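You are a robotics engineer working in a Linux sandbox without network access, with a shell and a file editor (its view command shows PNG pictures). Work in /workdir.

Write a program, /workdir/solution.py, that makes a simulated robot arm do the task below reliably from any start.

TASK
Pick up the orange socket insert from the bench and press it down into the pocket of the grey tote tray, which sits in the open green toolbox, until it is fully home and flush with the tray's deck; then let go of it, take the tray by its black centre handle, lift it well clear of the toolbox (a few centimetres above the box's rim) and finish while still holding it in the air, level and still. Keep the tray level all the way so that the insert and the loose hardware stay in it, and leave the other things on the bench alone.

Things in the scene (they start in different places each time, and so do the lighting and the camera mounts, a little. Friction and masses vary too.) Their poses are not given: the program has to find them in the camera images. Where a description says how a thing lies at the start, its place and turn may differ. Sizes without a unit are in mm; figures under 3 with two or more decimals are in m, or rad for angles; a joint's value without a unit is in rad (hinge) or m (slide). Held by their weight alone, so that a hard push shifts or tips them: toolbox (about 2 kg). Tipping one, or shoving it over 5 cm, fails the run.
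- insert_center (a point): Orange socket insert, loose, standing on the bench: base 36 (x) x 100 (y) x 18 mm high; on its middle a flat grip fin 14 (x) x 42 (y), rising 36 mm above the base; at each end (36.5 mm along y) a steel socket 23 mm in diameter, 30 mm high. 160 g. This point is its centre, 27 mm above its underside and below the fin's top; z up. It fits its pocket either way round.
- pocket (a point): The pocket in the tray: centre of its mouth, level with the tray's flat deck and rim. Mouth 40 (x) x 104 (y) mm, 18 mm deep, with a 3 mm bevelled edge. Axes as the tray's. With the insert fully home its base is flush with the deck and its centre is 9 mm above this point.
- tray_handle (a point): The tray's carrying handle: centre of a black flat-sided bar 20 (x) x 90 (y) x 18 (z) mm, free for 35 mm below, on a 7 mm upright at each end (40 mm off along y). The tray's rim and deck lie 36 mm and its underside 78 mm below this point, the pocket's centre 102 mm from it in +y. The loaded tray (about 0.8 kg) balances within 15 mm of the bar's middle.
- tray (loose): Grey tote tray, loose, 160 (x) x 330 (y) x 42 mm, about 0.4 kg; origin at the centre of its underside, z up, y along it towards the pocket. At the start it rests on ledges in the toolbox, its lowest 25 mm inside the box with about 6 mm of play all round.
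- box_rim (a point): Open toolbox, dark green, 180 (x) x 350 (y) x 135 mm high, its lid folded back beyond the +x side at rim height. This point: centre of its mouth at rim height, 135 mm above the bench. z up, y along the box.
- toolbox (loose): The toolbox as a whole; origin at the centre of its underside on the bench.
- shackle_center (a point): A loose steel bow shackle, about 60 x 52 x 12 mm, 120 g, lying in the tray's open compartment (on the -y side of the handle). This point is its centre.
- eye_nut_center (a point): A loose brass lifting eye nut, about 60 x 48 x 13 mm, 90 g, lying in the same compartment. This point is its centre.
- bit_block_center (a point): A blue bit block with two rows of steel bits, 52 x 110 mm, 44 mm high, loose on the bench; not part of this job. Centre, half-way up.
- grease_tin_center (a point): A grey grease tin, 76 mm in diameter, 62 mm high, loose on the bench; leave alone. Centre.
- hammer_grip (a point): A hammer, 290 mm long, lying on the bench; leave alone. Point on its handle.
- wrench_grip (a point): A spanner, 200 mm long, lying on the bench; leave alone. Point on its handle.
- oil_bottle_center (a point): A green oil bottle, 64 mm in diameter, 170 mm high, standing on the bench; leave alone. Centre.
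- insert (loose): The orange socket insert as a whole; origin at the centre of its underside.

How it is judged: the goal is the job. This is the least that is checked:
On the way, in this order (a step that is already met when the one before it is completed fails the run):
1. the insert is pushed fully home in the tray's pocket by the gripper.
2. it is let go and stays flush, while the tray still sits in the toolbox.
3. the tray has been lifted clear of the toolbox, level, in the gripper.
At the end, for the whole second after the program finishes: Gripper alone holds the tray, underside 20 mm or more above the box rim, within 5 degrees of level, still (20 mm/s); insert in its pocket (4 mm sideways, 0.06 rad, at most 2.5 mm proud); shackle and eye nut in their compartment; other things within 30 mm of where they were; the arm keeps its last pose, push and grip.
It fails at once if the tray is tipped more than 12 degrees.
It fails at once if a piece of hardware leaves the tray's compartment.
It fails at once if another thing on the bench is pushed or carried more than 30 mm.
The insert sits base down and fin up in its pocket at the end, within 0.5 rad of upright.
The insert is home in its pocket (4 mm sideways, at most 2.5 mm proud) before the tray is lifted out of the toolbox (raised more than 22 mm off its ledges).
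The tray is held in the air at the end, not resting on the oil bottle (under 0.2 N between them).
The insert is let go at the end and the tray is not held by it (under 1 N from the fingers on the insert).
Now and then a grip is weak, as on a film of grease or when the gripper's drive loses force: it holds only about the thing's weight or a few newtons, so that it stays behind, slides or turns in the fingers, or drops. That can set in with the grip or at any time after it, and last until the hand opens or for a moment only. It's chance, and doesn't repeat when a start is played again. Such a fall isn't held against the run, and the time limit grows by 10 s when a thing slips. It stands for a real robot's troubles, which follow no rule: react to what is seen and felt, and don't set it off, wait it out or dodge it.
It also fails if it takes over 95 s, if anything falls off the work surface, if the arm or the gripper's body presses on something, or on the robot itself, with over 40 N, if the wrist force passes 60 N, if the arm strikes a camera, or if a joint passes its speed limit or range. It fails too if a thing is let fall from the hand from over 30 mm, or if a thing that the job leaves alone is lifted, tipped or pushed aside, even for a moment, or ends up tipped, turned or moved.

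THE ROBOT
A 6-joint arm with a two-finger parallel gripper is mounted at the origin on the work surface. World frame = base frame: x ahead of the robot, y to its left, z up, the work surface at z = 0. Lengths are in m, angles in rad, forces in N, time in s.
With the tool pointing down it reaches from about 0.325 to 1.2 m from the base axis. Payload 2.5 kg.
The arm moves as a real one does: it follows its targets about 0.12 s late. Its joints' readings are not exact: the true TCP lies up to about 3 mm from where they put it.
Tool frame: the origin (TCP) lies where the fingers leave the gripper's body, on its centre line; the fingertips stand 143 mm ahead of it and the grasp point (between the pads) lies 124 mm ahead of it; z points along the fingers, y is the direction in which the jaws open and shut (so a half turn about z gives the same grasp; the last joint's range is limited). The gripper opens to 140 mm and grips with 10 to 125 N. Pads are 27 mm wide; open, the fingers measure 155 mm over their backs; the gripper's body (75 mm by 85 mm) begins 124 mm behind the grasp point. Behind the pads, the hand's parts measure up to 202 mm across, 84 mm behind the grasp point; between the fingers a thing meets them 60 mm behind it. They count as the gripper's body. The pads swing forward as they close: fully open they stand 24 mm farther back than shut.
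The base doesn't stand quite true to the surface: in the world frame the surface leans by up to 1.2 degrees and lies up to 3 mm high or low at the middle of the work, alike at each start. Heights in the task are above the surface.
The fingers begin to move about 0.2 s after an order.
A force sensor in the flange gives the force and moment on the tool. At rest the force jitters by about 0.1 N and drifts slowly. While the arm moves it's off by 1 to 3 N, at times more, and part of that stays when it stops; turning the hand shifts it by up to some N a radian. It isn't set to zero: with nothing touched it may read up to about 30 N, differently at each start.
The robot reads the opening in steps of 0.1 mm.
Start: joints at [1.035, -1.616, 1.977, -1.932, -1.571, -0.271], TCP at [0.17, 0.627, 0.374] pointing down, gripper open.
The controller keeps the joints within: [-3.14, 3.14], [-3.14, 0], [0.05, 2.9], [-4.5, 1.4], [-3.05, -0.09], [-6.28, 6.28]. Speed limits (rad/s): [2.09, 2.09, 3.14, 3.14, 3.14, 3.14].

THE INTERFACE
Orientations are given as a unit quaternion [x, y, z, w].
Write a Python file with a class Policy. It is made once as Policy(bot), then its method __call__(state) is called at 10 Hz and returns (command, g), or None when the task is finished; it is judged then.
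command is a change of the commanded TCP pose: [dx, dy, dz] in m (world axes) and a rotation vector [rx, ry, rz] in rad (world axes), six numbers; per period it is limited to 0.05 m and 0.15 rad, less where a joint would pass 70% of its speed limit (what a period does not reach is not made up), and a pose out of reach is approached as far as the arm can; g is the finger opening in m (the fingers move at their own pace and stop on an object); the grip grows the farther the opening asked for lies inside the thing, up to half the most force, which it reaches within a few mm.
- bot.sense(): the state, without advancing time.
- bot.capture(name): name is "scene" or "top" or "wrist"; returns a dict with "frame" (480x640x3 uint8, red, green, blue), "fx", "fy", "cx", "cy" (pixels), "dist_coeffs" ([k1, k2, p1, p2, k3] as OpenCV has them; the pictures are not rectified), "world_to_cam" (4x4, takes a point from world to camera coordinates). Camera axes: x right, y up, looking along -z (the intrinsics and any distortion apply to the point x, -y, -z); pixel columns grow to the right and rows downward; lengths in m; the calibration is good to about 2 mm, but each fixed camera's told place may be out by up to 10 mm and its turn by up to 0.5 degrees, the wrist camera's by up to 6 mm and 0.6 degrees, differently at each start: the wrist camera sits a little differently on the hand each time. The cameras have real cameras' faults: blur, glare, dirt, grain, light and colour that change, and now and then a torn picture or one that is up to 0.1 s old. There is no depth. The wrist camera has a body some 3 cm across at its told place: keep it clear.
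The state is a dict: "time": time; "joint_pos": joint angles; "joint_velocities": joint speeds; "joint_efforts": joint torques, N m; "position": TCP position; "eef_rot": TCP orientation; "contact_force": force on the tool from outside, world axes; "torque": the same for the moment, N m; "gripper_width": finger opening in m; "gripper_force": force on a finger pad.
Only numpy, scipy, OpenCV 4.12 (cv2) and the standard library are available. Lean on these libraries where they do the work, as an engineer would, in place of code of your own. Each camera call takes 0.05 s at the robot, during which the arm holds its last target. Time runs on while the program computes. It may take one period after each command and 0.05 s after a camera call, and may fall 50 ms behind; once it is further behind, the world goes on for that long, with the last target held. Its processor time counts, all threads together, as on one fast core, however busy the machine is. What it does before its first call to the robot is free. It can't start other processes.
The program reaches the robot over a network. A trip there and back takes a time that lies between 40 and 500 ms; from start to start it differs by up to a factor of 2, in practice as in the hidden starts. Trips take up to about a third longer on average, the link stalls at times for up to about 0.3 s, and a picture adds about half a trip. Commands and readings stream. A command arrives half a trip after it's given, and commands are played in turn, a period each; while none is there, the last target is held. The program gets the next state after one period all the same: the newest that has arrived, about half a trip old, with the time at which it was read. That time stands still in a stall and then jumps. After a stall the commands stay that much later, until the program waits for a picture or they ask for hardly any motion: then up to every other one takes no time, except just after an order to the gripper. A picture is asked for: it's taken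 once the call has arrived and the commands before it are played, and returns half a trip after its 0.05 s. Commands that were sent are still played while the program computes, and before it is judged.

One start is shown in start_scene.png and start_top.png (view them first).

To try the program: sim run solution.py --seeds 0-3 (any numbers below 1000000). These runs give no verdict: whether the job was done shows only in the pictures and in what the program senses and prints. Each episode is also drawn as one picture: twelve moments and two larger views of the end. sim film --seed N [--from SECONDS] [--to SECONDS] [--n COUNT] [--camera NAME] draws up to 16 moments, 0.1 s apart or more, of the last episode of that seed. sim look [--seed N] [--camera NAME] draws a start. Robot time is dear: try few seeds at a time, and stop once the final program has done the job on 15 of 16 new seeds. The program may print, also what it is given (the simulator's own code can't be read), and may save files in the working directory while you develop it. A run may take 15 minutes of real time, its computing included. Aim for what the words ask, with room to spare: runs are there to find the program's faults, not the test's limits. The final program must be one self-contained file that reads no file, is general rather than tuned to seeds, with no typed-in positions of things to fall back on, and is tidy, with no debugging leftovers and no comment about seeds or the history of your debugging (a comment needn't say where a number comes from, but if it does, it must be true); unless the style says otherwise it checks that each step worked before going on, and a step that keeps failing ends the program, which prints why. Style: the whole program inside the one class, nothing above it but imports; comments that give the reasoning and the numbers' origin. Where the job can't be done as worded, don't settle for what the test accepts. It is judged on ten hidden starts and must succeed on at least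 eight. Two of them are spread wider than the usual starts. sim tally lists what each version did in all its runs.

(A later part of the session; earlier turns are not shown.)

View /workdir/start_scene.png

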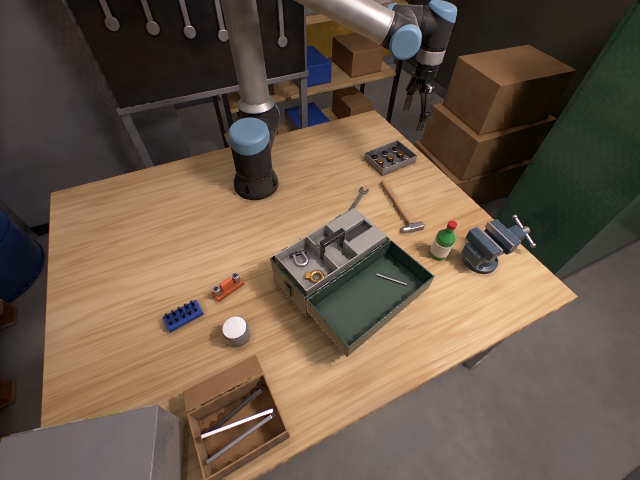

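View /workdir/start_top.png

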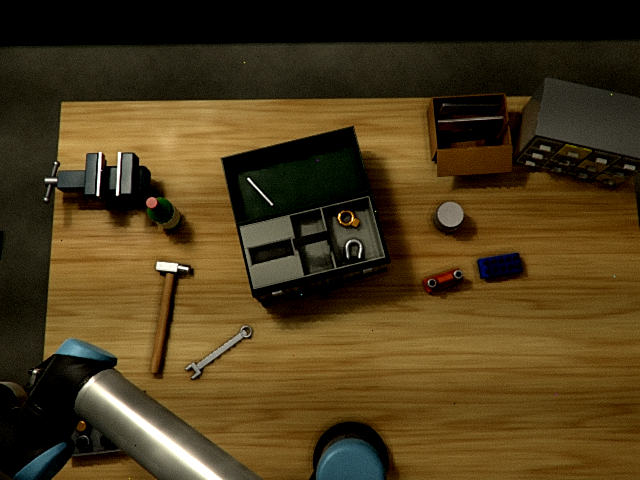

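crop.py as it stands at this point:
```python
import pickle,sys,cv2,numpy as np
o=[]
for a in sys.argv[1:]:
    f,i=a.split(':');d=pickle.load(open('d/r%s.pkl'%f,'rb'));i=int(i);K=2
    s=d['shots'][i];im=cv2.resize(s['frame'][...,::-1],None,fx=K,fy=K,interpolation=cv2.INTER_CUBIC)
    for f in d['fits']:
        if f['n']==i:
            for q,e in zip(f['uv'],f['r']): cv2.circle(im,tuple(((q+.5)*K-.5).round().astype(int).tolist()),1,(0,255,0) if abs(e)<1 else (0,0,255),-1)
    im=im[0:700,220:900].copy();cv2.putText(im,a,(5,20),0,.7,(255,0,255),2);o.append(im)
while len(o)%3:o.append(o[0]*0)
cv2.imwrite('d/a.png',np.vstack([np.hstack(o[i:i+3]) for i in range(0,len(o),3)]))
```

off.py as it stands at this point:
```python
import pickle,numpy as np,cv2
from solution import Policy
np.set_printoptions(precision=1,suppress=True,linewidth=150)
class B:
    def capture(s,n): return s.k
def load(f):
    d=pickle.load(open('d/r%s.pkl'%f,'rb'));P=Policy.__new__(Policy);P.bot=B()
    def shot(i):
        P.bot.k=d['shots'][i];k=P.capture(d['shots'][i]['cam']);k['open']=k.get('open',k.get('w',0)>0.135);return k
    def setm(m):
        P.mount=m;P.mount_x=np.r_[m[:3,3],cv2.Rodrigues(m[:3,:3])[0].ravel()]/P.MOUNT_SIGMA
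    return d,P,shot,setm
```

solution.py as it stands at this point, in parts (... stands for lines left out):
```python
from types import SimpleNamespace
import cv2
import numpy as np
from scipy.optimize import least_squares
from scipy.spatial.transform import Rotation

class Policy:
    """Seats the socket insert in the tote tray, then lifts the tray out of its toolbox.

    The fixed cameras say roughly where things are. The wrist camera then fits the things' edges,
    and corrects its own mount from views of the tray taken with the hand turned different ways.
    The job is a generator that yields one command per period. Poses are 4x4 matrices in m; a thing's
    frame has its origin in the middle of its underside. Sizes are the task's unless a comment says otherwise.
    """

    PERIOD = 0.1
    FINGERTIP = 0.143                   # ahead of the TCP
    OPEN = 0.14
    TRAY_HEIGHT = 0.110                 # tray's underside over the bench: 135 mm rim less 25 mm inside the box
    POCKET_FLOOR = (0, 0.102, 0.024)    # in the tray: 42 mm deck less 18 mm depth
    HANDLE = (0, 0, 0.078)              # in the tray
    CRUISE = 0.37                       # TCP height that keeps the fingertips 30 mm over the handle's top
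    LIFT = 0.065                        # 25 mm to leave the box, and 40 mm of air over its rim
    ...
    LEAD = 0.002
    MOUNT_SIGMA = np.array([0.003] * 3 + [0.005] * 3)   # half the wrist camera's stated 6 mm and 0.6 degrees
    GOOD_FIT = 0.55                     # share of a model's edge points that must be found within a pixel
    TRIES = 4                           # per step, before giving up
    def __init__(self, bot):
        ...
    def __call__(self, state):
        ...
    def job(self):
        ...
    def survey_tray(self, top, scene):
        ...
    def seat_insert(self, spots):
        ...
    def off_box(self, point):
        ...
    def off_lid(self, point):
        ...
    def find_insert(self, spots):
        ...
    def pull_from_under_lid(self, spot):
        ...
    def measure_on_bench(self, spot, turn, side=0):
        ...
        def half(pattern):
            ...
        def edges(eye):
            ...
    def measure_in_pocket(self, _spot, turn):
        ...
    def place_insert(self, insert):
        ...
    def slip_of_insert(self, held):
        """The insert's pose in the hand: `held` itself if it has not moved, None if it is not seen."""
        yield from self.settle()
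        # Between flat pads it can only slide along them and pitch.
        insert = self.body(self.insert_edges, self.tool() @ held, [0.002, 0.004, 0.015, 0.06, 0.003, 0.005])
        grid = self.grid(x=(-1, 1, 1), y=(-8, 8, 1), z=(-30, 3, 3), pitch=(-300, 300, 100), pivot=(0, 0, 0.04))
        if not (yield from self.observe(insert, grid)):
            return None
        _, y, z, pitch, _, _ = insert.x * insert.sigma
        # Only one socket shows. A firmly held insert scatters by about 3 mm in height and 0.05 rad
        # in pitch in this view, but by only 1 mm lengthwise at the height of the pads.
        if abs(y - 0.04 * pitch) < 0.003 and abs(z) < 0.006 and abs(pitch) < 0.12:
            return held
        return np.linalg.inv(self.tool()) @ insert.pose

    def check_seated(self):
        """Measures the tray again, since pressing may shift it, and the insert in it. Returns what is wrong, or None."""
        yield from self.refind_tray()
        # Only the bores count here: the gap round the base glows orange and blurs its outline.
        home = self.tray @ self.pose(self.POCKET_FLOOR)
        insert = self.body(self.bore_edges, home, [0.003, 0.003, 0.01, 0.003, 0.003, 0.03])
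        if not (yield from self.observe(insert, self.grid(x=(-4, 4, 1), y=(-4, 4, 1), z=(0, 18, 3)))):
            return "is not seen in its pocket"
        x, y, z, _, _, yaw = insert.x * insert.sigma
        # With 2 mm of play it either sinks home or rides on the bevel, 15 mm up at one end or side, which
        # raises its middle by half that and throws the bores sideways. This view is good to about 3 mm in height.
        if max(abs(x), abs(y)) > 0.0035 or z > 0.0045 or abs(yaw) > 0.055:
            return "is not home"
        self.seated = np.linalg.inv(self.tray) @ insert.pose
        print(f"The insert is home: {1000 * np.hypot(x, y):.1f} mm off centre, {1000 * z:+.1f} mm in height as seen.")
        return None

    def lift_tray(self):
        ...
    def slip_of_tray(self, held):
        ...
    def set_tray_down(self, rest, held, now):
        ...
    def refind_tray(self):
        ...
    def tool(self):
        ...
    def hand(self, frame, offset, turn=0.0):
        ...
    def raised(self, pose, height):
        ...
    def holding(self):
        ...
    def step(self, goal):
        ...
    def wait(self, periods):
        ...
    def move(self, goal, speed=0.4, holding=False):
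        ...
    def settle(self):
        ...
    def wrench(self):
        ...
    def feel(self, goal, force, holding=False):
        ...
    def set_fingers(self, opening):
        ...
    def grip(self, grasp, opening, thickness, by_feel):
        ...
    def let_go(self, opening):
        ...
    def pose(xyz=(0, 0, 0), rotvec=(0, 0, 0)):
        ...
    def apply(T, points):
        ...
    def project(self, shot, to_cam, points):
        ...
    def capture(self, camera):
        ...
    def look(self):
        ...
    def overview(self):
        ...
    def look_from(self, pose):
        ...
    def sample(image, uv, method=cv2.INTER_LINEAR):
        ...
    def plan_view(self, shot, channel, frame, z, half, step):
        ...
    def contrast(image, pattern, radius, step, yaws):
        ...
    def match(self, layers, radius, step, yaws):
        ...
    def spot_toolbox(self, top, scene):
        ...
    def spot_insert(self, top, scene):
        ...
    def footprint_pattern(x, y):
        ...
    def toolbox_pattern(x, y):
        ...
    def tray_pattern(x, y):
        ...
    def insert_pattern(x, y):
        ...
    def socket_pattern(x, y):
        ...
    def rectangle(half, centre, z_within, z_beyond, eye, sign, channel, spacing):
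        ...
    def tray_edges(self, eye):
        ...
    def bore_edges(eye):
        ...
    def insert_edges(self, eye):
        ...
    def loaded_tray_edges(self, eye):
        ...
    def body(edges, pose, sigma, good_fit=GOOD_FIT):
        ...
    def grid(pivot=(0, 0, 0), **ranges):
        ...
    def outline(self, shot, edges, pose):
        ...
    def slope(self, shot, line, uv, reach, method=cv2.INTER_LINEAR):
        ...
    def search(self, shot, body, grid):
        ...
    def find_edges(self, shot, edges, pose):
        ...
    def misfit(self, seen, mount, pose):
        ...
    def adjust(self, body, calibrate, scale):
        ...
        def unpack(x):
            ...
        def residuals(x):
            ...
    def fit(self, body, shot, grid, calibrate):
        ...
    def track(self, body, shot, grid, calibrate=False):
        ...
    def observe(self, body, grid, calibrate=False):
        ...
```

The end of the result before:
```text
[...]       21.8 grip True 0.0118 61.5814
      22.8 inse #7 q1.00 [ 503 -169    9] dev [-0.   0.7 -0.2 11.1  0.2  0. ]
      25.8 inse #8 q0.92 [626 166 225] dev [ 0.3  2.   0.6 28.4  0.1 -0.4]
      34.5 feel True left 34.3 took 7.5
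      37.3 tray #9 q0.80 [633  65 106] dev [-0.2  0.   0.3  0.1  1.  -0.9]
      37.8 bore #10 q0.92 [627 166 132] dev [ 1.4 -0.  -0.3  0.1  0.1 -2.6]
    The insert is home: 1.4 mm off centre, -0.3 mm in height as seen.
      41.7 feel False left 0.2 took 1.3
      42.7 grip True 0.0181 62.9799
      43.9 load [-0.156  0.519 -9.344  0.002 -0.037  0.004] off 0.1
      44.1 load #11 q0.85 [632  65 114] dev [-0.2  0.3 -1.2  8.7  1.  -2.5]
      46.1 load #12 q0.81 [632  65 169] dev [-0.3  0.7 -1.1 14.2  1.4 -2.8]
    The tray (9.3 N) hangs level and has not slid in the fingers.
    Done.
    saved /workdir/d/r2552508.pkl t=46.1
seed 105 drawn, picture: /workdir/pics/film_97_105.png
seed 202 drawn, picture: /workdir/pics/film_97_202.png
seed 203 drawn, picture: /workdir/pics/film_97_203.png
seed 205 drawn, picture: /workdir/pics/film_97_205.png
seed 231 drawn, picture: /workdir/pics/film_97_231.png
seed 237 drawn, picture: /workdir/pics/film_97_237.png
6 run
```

```bash
cd /workdir; python3 crop.py 2550510:7 2550510:10 2550510:13; cat > t9.py <<'E'
from off import *
import glob
for f in sorted(glob.glob('d/r2[35]*.pkl')):
    d,P,shot,setm=load(f[3:-4]);o=[]
    for F in d['fits']:
        if F['kind']=='insert_edges' and abs(F['sigma'][2]-.015)<1e-9 and abs(F['sigma'][0]-.002)<1e-9:
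            setm(F['mount']);b=P.body(P.bore_edges,F['prior'],[.005,.005,1e-4,1e-4,1e-4,1e-4])
            try:q=P.fit(b,shot(F['n']),P.grid(x=(-5,5,1),y=(-10,10,1)),False)
            except Exception as e: q=-1
            o.append('#%d q%.2f %s z%.0f'%(F['n'],q,(b.x*b.sigma*1e3)[:2],(np.linalg.inv(F['prior'])@F['pose'])[2,3]*1e3))
    if o: print(f[3:-4],*o,sep=' | ')
E
python3 t9.py
```

View /workdir/d/a.png

```text
2305844 | #7 q1.00 [-0.2 -0. ] z2 | #8 q1.00 [0. 0.] z1
2306181 | #7 q1.00 [ 0.4 -0.3] z0 | #8 q1.00 [ 0.5 -0.1] z-0
2306282 | #7 q1.00 [ 0.2 -0.1] z2 | #8 q1.00 [ 0.2 -0.2] z0
2306882 | #7 q1.00 [ 0.1 -0.2] z3 | #8 q1.00 [ 0.2 -0.2] z1
2313273 | #7 q1.00 [0.  0.7] z0 | #8 q1.00 [0.2 0.6] z2
2318624 | #7 q0.46 [2.  2.8] z-15 | #10 q1.00 [-0.   0.1] z-1 | #11 q1.00 [0.1 0.2] z-2
2333396 | #7 q1.00 [ 0.2 -0.2] z2
2347332 | #7 q1.00 [ 0.  -0.3] z3
2360020 | #7 q1.00 [0.  0.7] z-0 | #8 q0.42 [3.5 6.7] z-19 | #9 q0.20 [ 2.6 -5.9] z-17
2391973 | #7 q1.00 [ 0.3 -0.2] z1 | #8 q0.25 [1.5 3.5] z-26 | #9 q0.38 [-4.4  8.1] z-32
2397048 | #7 q0.58 [2.5 3.7] z-14 | #10 q1.00 [0.  0.7] z0 | #11 q0.65 [-1.6 -5.1] z18 | #12 q0.52 [-1.5 -5.1] z17
2514612 | #9 q1.00 [ 0.6 -1. ] z1 | #10 q1.00 [ 0.6 -0.9] z2
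2542153 | #9 q1.00 [ 0.3 -0.6] z2 | #10 q0.96 [ 0.3 -0.3] z2
2542337 | #7 q0.96 [0.1 0.5] z3 | #8 q0.96 [0.3 0.7] z3
2545312 | #10 q0.96 [ 0.2 -0.4] z-1 | #11 q0.75 [1.  0.7] z-5
2550510 | #7 q0.58 [2.5 3. ] z-11 | #10 q0.58 [2.4 2.9] z-10 | #13 q1.00 [-0.2  0.3] z2 | #14 q1.00 [-0.   0.3] z-5
2551887 | #7 q1.00 [0.4 0.1] z0 | #8 q1.00 [0.5 0.3] z2
2552508 | #7 q1.00 [-0.1  0.1] z-0 | #8 q0.92 [0.1 0.2] z1
```

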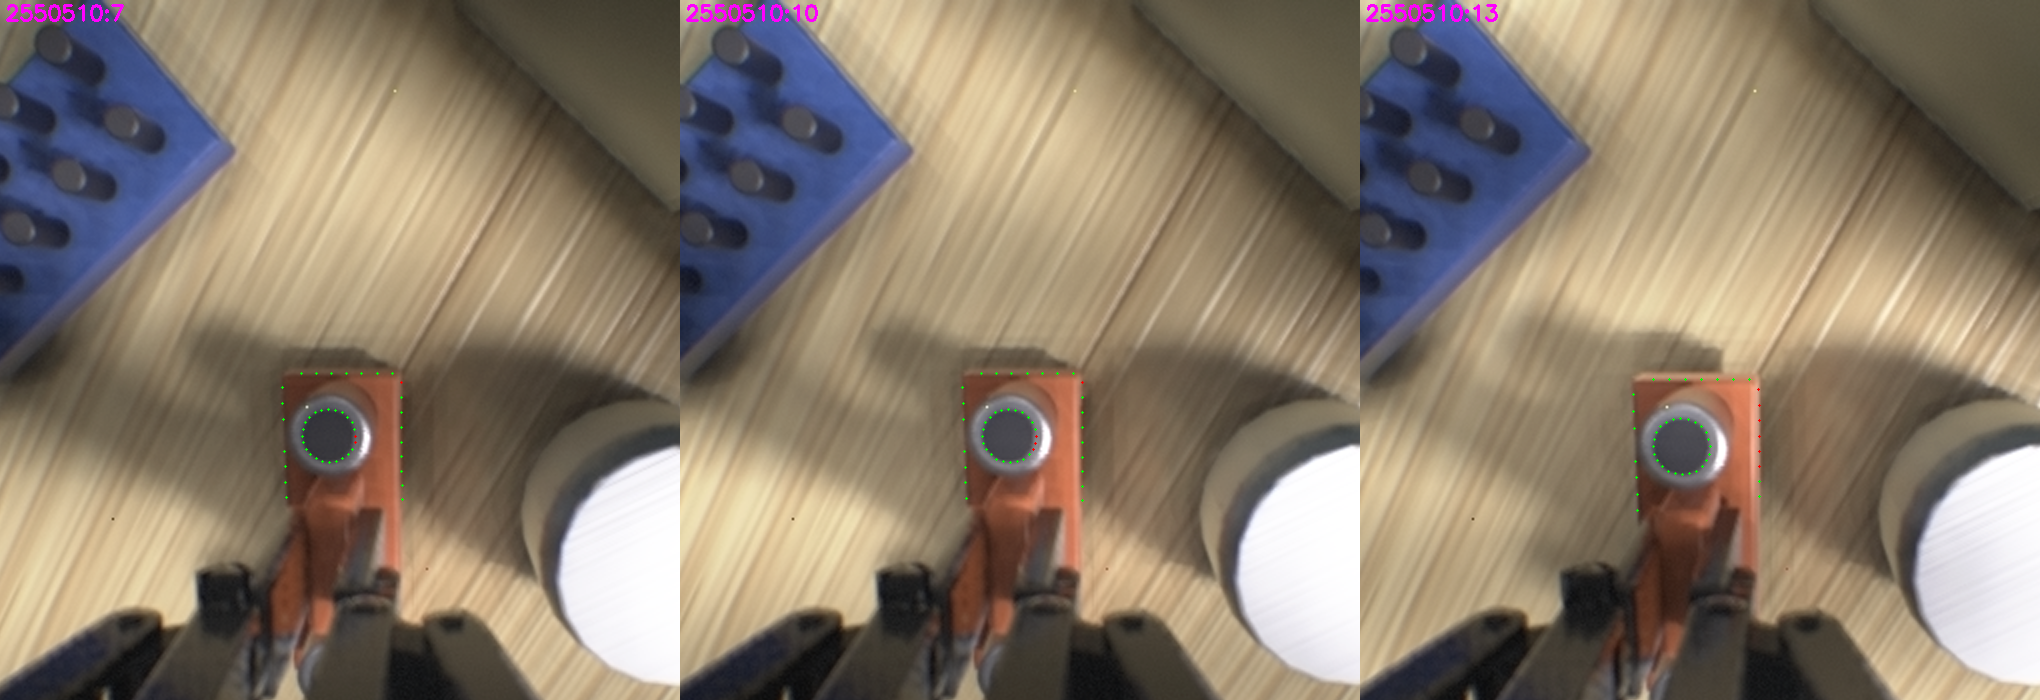

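```bash
cd /workdir; python3 - <<'E'
s=open('solution.py').read()
def rep(a,b):
    global s
    assert s.count(a)==1,(s.count(a),a)
    s=s.replace(a,b)
rep("scatters by about 3 mm in height and 0.05 rad\n        # in pitch in this view, but by only 1 mm lengthwise","scatters by up to 5 mm in height and 0.05 rad\n        # in pitch in this view, but by only about 1 mm lengthwise")
rep("TRIES = 4 ","TRIES = 5 ")
rep("Sizes are the task's unless a comment says otherwise.","Things' sizes are the task's unless a comment says otherwise.")
open('solution.py','w').write(s)
E
awk 'length>122' solution.py; sed -n '/def set_fingers/,/def pose/p' solution.py; sim run solution.py --seeds 110-117 | grep -v "drawn\|printed"
```

```text
    def set_fingers(self, opening):
        self.opening = opening
        for _ in range(25):
            if abs(self.state["gripper_width"] - opening) < 0.003:
                break
            yield from self.wait(1)

    def grip(self, grasp, opening, thickness, by_feel):
        """Comes down on `grasp`, its last `by_feel` m by feel, and shuts. True if the thing is firmly held."""
        yield from self.set_fingers(opening)    # first, since the wide open hand does not fit beside the box
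        if np.linalg.norm(grasp[:3, 3] - self.target[:3, 3]) > 0.03:    # not just shifting along the handle
            yield from self.move(grasp @ self.pose([0, 0, -0.055]), 0.2)
        yield from self.move(grasp @ self.pose([0, 0, -by_feel]), 0.08)
        if (yield from self.feel(grasp, 6)):
            yield from self.step(self.tool() @ self.pose([0, 0, -0.002]))   # touched early: grip just above
            yield from self.settle()
        self.unloaded = yield from self.wrench()
        self.opening = 0.0
        for _ in range(20):
            yield from self.wait(1)
            if self.state["gripper_force"] > 45:    # most of the 62 N that a full order gives
                break
        yield from self.wait(1)
        # The pads sink in: the opening reads 2 to 4 mm less than the thing is thick (measured).
        return self.state["gripper_force"] > 20 and abs(self.state["gripper_width"] + 0.003 - thickness) < 0.004

    def let_go(self, opening):
        """Opens a little and backs out along the fingers, then rises until they are over the handle."""
        yield from self.set_fingers(opening)
        yield from self.move(self.target @ self.pose([0, 0, -0.04]), 0.15)
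        height = (np.linalg.inv(self.bench) @ self.target)[2, 3]
        if height < self.CRUISE:
            yield from self.move(self.raised(self.target, self.CRUISE - height))

    # ---------------------------------------------------------------- pictures

    @staticmethod
    def pose(xyz=(0, 0, 0), rotvec=(0, 0, 0)):
seed 110: ran (51.74 s, 2.16 s of it while the program computed)
  peaks (forces smoothed over 0.04 s; joint_speed as a share of its limit): {'wrist_N': 23.4, 'joint_speed': 0.46}
    The insert is home: 1.7 mm off centre, -0.7 mm in height as seen.
    The tray (7.3 N) hangs level and has not slid in the fingers.
    Done.
seed 111: ran (51.6 s, 2.15 s of it while the program computed)
  peaks (forces smoothed over 0.04 s; joint_speed as a share of its limit): {'wrist_N': 23.37, 'joint_speed': 0.39}
    The insert is home: 1.0 mm off centre, -1.0 mm in height as seen.
    The tray (7.4 N) hangs level and has not slid in the fingers.
    Done.
seed 112: ran (52.77 s, 2.14 s of it while the program computed)
  peaks (forces smoothed over 0.04 s; joint_speed as a share of its limit): {'wrist_N': 24.11, 'joint_speed': 0.39}
    The insert is home: 1.4 mm off centre, -0.8 mm in height as seen.
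    The grip on the handle did not hold; trying again.
    The insert is home: 0.9 mm off centre, -0.5 mm in height as seen.
    The tray (7.6 N) hangs level and has not slid in the fingers.
    Done.
seed 113: ran (45.53 s, 2.3 s of it while the program computed)
  peaks (forces smoothed over 0.04 s; joint_speed as a share of its limit): {'wrist_N': 28.0, 'joint_speed': 0.42}
    The insert is home: 1.9 mm off centre, -0.1 mm in height as seen.
    The tray (7.3 N) hangs level and has not slid in the fingers.
    Done.
seed 114: ran (56.17 s, 2.18 s of it while the program computed)
  peaks (forces smoothed over 0.04 s; joint_speed as a share of its limit): {'wrist_N': 28.62, 'joint_speed': 0.43}
    The insert is home: 1.8 mm off centre, -0.7 mm in height as seen.
    The tray (8.5 N) hangs level and has not slid in the fingers.
    Done.
seed 115: ran (45.28 s, 2.28 s of it while the program computed)
  peaks (forces smoothed over 0.04 s; joint_speed as a share of its limit): {'wrist_N': 29.56, 'joint_speed': 0.43}
    The insert is home: 2.1 mm off centre, -0.5 mm in height as seen.
    The tray (8.1 N) hangs level and has not slid in the fingers.
    Done.
seed 116: ran (50.52 s, 2.14 s of it while the program computed)
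  peaks (forces smoothed over 0.04 s; joint_speed as a share of its limit): {'wrist_N': 25.09, 'joint_speed': 0.41}
    The insert is home: 1.5 mm off centre, -1.0 mm in height as seen.
    The tray (8.8 N) hangs level and has not slid in the fingers.
    Done.
seed 117: ran (47.08 s, 1.52 s of it while the program computed)
  peaks (forces smoothed over 0.04 s; joint_speed as a share of its limit): {'wrist_N': 27.17, 'joint_speed': 0.43}
    The insert is home: 1.7 mm off centre, -0.8 mm in height as seen.
    The tray (7.6 N) hangs level and has not slid in the fingers.
    Done.
8 run
```

```bash
cd /workdir; sim run solution.py --seeds 118-125 | grep -v "drawn\|printed"; python3 - <<'E'
import cv2,glob,numpy as np,os
o=[]
for s in range(110,126):
    f=max(glob.glob(f'/workdir/pics/film_*_{s}.png'),key=os.path.getmtime);im=cv2.imread(f)
    t=np.hstack([im[0:225,0:300],im[450:675,900:1200],cv2.resize(im[675:,0:600],(300,225),interpolation=cv2.INTER_AREA)]);cv2.putText(t,str(s),(5,215),0,.7,(255,0,255),2);o.append(t)
cv2.imwrite('/workdir/d/a.png',np.vstack([np.hstack(o[i:i+2]) for i in range(0,16,2)]))
E
```

View /workdir/d/a.png

```text
seed 118: ran (47.47 s, 2.08 s of it while the program computed)
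  peaks (forces smoothed over 0.04 s; joint_speed as a share of its limit): {'wrist_N': 22.64, 'joint_speed': 0.43}
    The insert is home: 1.4 mm off centre, +0.9 mm in height as seen.
    The tray (7.8 N) hangs level and has not slid in the fingers.
    Done.
seed 119: ran (50.58 s, 2.15 s of it while the program computed)
  peaks (forces smoothed over 0.04 s; joint_speed as a share of its limit): {'wrist_N': 27.34, 'joint_speed': 0.44}
    The insert is home: 2.0 mm off centre, -0.3 mm in height as seen.
    The tray (7.3 N) hangs level and has not slid in the fingers.
    Done.
seed 120: ran (45.39 s, 2.17 s of it while the program computed)
  peaks (forces smoothed over 0.04 s; joint_speed as a share of its limit): {'wrist_N': 29.7, 'joint_speed': 0.4}
    The insert is home: 1.5 mm off centre, -4.1 mm in height as seen.
    The tray (8.0 N) hangs level and has not slid in the fingers.
    Done.
seed 121: ran (49.59 s, 2.12 s of it while the program computed)
  peaks (forces smoothed over 0.04 s; joint_speed as a share of its limit): {'wrist_N': 25.46, 'joint_speed': 0.41}
    The insert is home: 2.0 mm off centre, -0.7 mm in height as seen.
    The tray (8.8 N) hangs level and has not slid in the fingers.
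    Done.
seed 122: ran (48.5 s, 2.03 s of it while the program computed)
  peaks (forces smoothed over 0.04 s; joint_speed as a share of its limit): {'wrist_N': 24.64, 'joint_speed': 0.41}
    The insert is home: 1.9 mm off centre, -0.3 mm in height as seen.
    The tray (7.7 N) hangs level and has not slid in the fingers.
    Done.
seed 123: ran (45.75 s, 2.22 s of it while the program computed)
  peaks (forces smoothed over 0.04 s; joint_speed as a share of its limit): {'wrist_N': 25.78, 'joint_speed': 0.4}
    The insert is home: 1.5 mm off centre, -1.2 mm in height as seen.
    The tray (8.3 N) hangs level and has not slid in the fingers.
    Done.
seed 124: ran (75.08 s, 2.77 s of it while the program computed)
  peaks (forces smoothed over 0.04 s; joint_speed as a share of its limit): {'wrist_N': 30.87, 'joint_speed': 0.44}
    The insert slipped as it was lifted; trying again.
    The insert slipped as it was lifted; trying again.
    The insert is home: 1.6 mm off centre, -0.6 mm in height as seen.
    The tray (8.1 N) hangs level and has not slid in the fingers.
    Done.
seed 125: ran (49.67 s, 2.1 s of it while the program computed)
  peaks (forces smoothed over 0.04 s; joint_speed as a share of its limit): {'wrist_N': 24.6, 'joint_speed': 0.41}
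    The insert is home: 1.5 mm off centre, -1.0 mm in height as seen.
    The tray (8.0 N) hangs level and has not slid in the fingers.
    Done.
8 run
```

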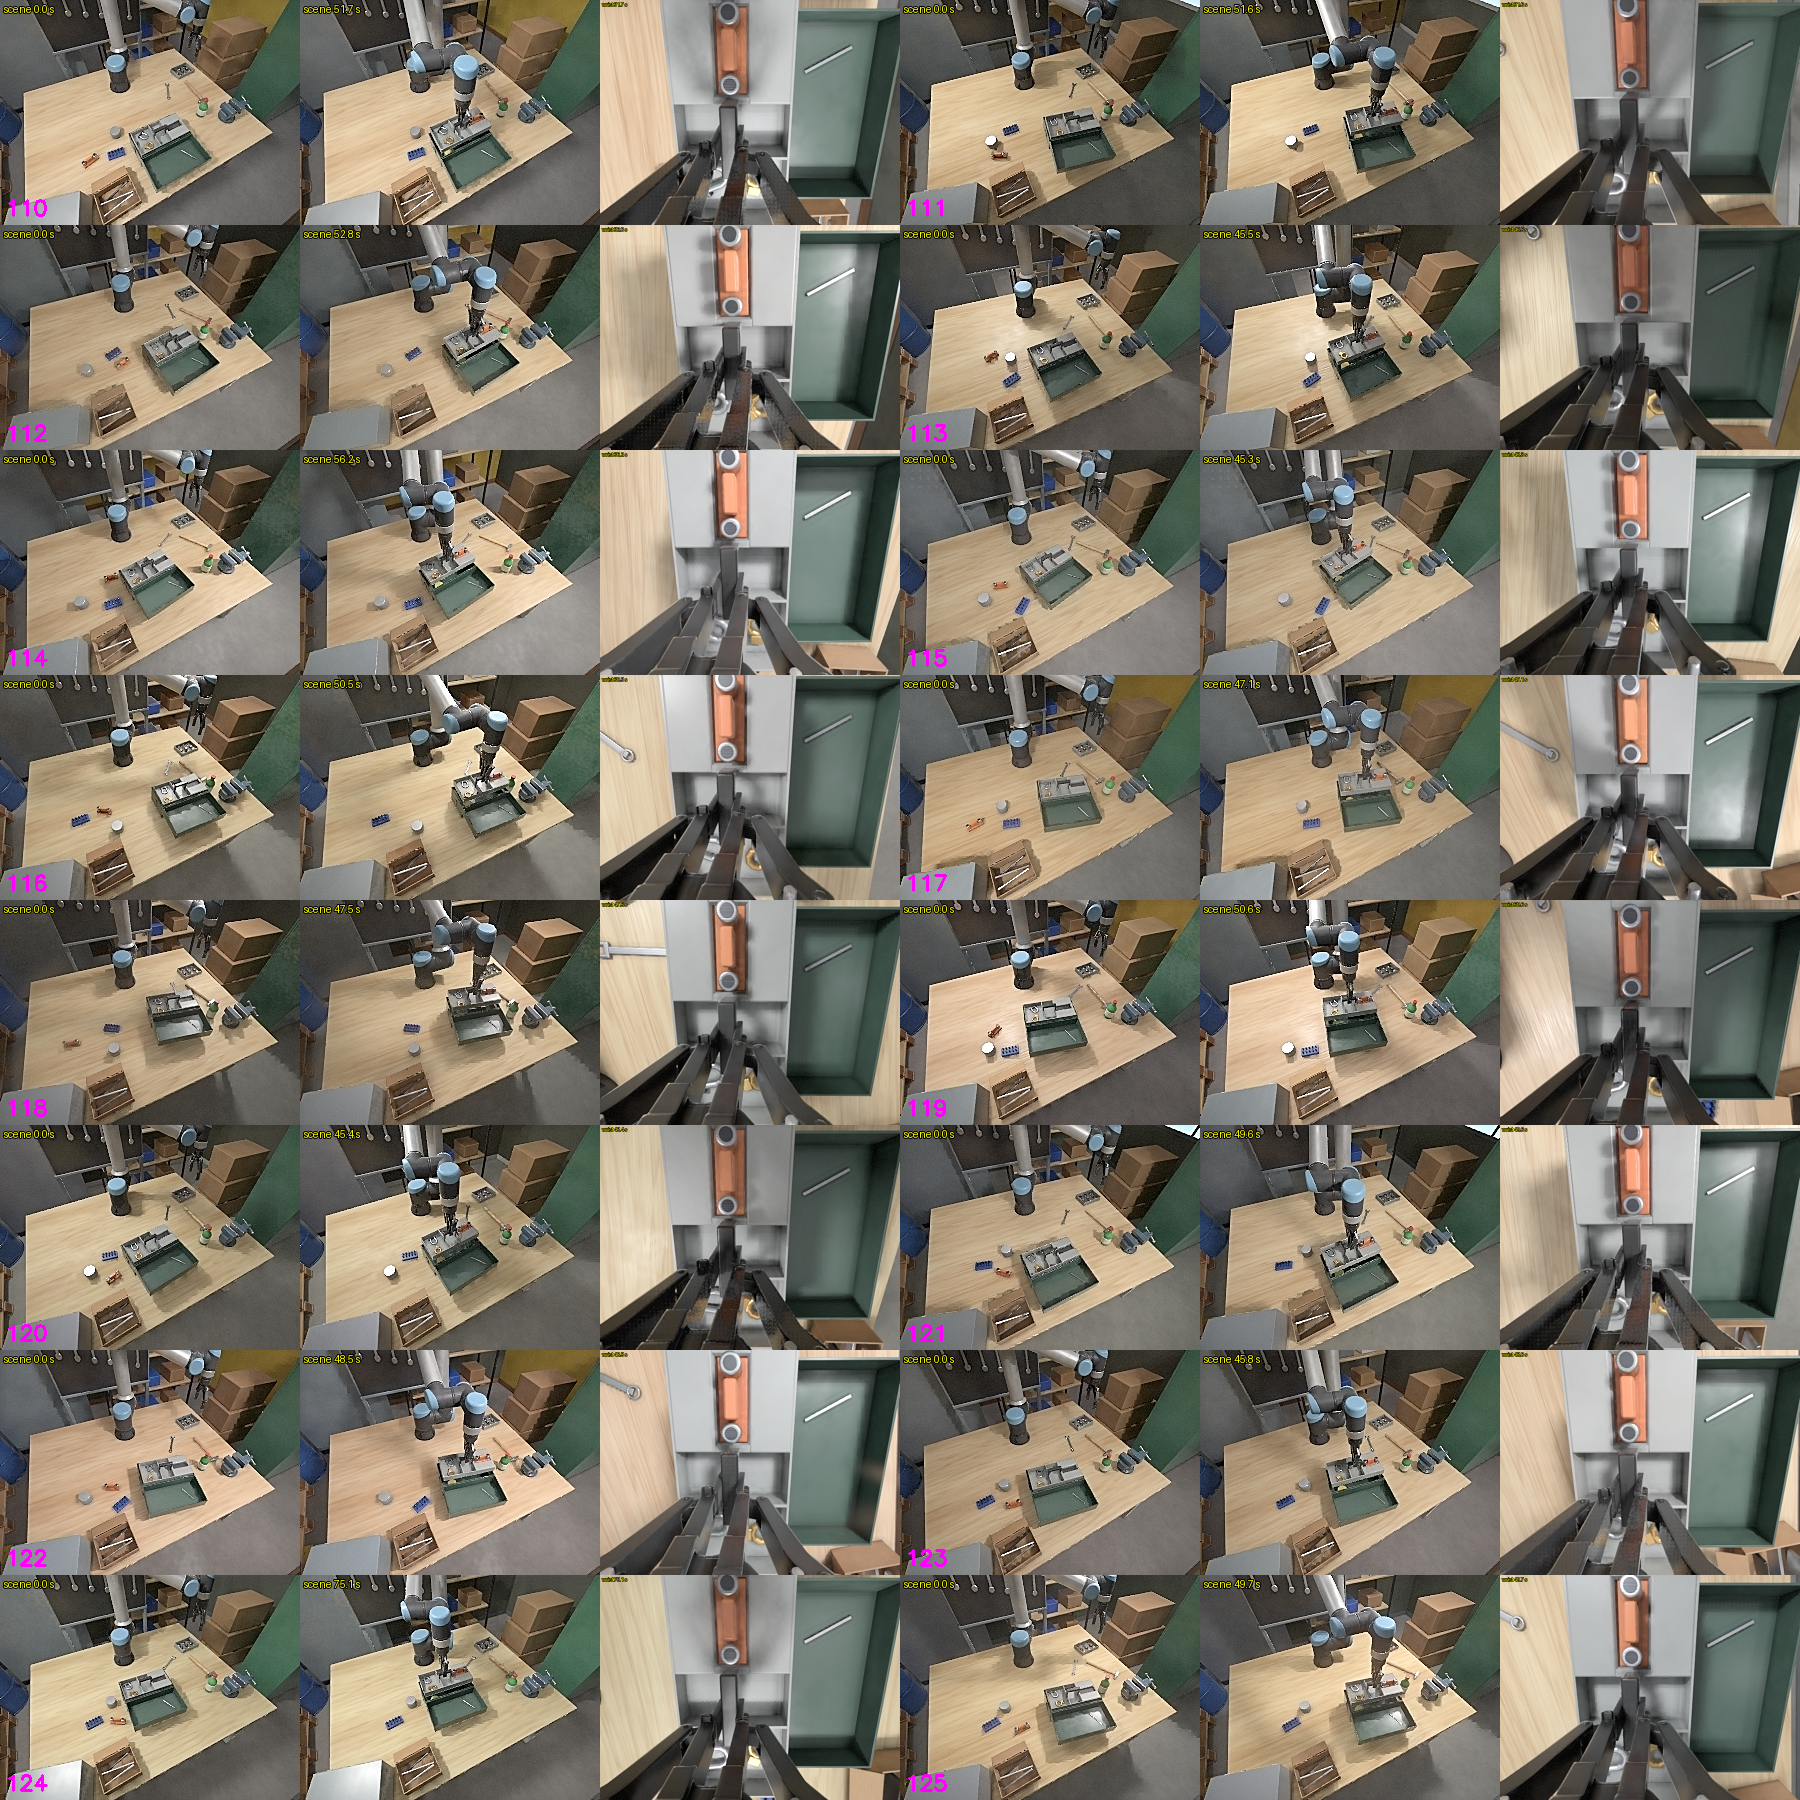

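```bash
cd /workdir; cp solution.py d/tested.py; sed -i 's/This view is good to about 3 mm in height/This view is good to about 4 mm in height/' solution.py; python3 -c "
import ast
a,b=[ast.parse(open(f).read()) for f in ('solution.py','d/tested.py')];print('same code:',ast.dump(a)==ast.dump(b),[type(n).__name__ for n in a.body])"; grep -n -i "seed\|debug\|open(\|note(" solution.py; sim tally | tail -30; mkdir -p scratch; for f in *.py o.txt; do [ $f = solution.py ] || mv $f scratch/; done; ls
```

```text
same code: True ['ImportFrom', 'Import', 'Import', 'ImportFrom', 'ImportFrom', 'ClassDef']
versions 1-5: 20 runs
version 6, dev0.py: 1 runs, on seeds 4; peak wrist force 5 N, highest fall 188 mm, largest shift of a thing to be left alone 52 mm
version 7, dev1.py: 1 runs, on seeds 6; peak wrist force 7 N, highest fall 20 mm, largest shift of a thing to be left alone 0 mm
version 8, dev2.py: 1 runs, on seeds 7; peak wrist force 6 N, highest fall 62 mm, largest shift of a thing to be left alone 0 mm
version 9, dev0.py: 2 runs, on seeds 7,9; peak wrist force 28 N, highest fall 55 mm, largest shift of a thing to be left alone 0 mm
version 10, dev0.py: 2 runs, on seeds 0,7; peak wrist force 27 N, highest fall 54 mm, largest shift of a thing to be left alone 0 mm
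version 11, solution.py: 10 runs, on seeds 100-109; peak wrist force 75 N, highest fall 0 mm, largest shift of a thing to be left alone 0 mm
version 12, dev.py: 3 runs, on seeds 104-105,107; peak wrist force 23 N, highest fall 0 mm, largest shift of a thing to be left alone 0 mm
version 13, probe0.py: 48 runs, on seeds 200-247; peak wrist force 0 N, highest fall 0 mm, largest shift of a thing to be left alone 0 mm
version 14, dev.py: 2 runs, on seeds 107,237; peak wrist force 61 N, highest fall 0 mm, largest shift of a thing to be left alone 0 mm
version 15, dev1.py: 1 runs, on seeds 237; peak wrist force 1 N, highest fall 0 mm, largest shift of a thing to be left alone 0 mm
version 16, dev.py: 6 runs, on seeds 105,202-203,205,231,237; peak wrist force 28 N, highest fall 0 mm, largest shift of a thing to be left alone 0 mm
version 17, solution.py: 16 runs, on seeds 110-125; peak wrist force 31 N, highest fall 0 mm, largest shift of a thing to be left alone 0 mm
The program as it stands hasn't run.
d
pics
scratch
solution.py
st
start_scene.png
start_top.png
```

```bash
cd /workdir; sim run solution.py --seeds 126; sim tally | tail -3
```

```text
seed 126: ran (47.59 s, 2.12 s of it while the program computed)
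  peaks (forces smoothed over 0.04 s; joint_speed as a share of its limit): {'wrist_N': 25.94, 'joint_speed': 0.4}
  printed:
    The insert is home: 1.1 mm off centre, -0.8 mm in height as seen.
    The tray (8.3 N) hangs level and has not slid in the fingers.
    Done.
seed 126 drawn, picture: /workdir/pics/film_114_126.png
1 run
version 16, dev.py: 6 runs, on seeds 105,202-203,205,231,237; peak wrist force 28 N, highest fall 0 mm, largest shift of a thing to be left alone 0 mm
version 17, solution.py: 16 runs, on seeds 110-125; peak wrist force 31 N, highest fall 0 mm, largest shift of a thing to be left alone 0 mm
version 18, solution.py as it stands: 1 runs, on seeds 126; peak wrist force 26 N, highest fall 0 mm, largest shift of a thing to be left alone 0 mm
```

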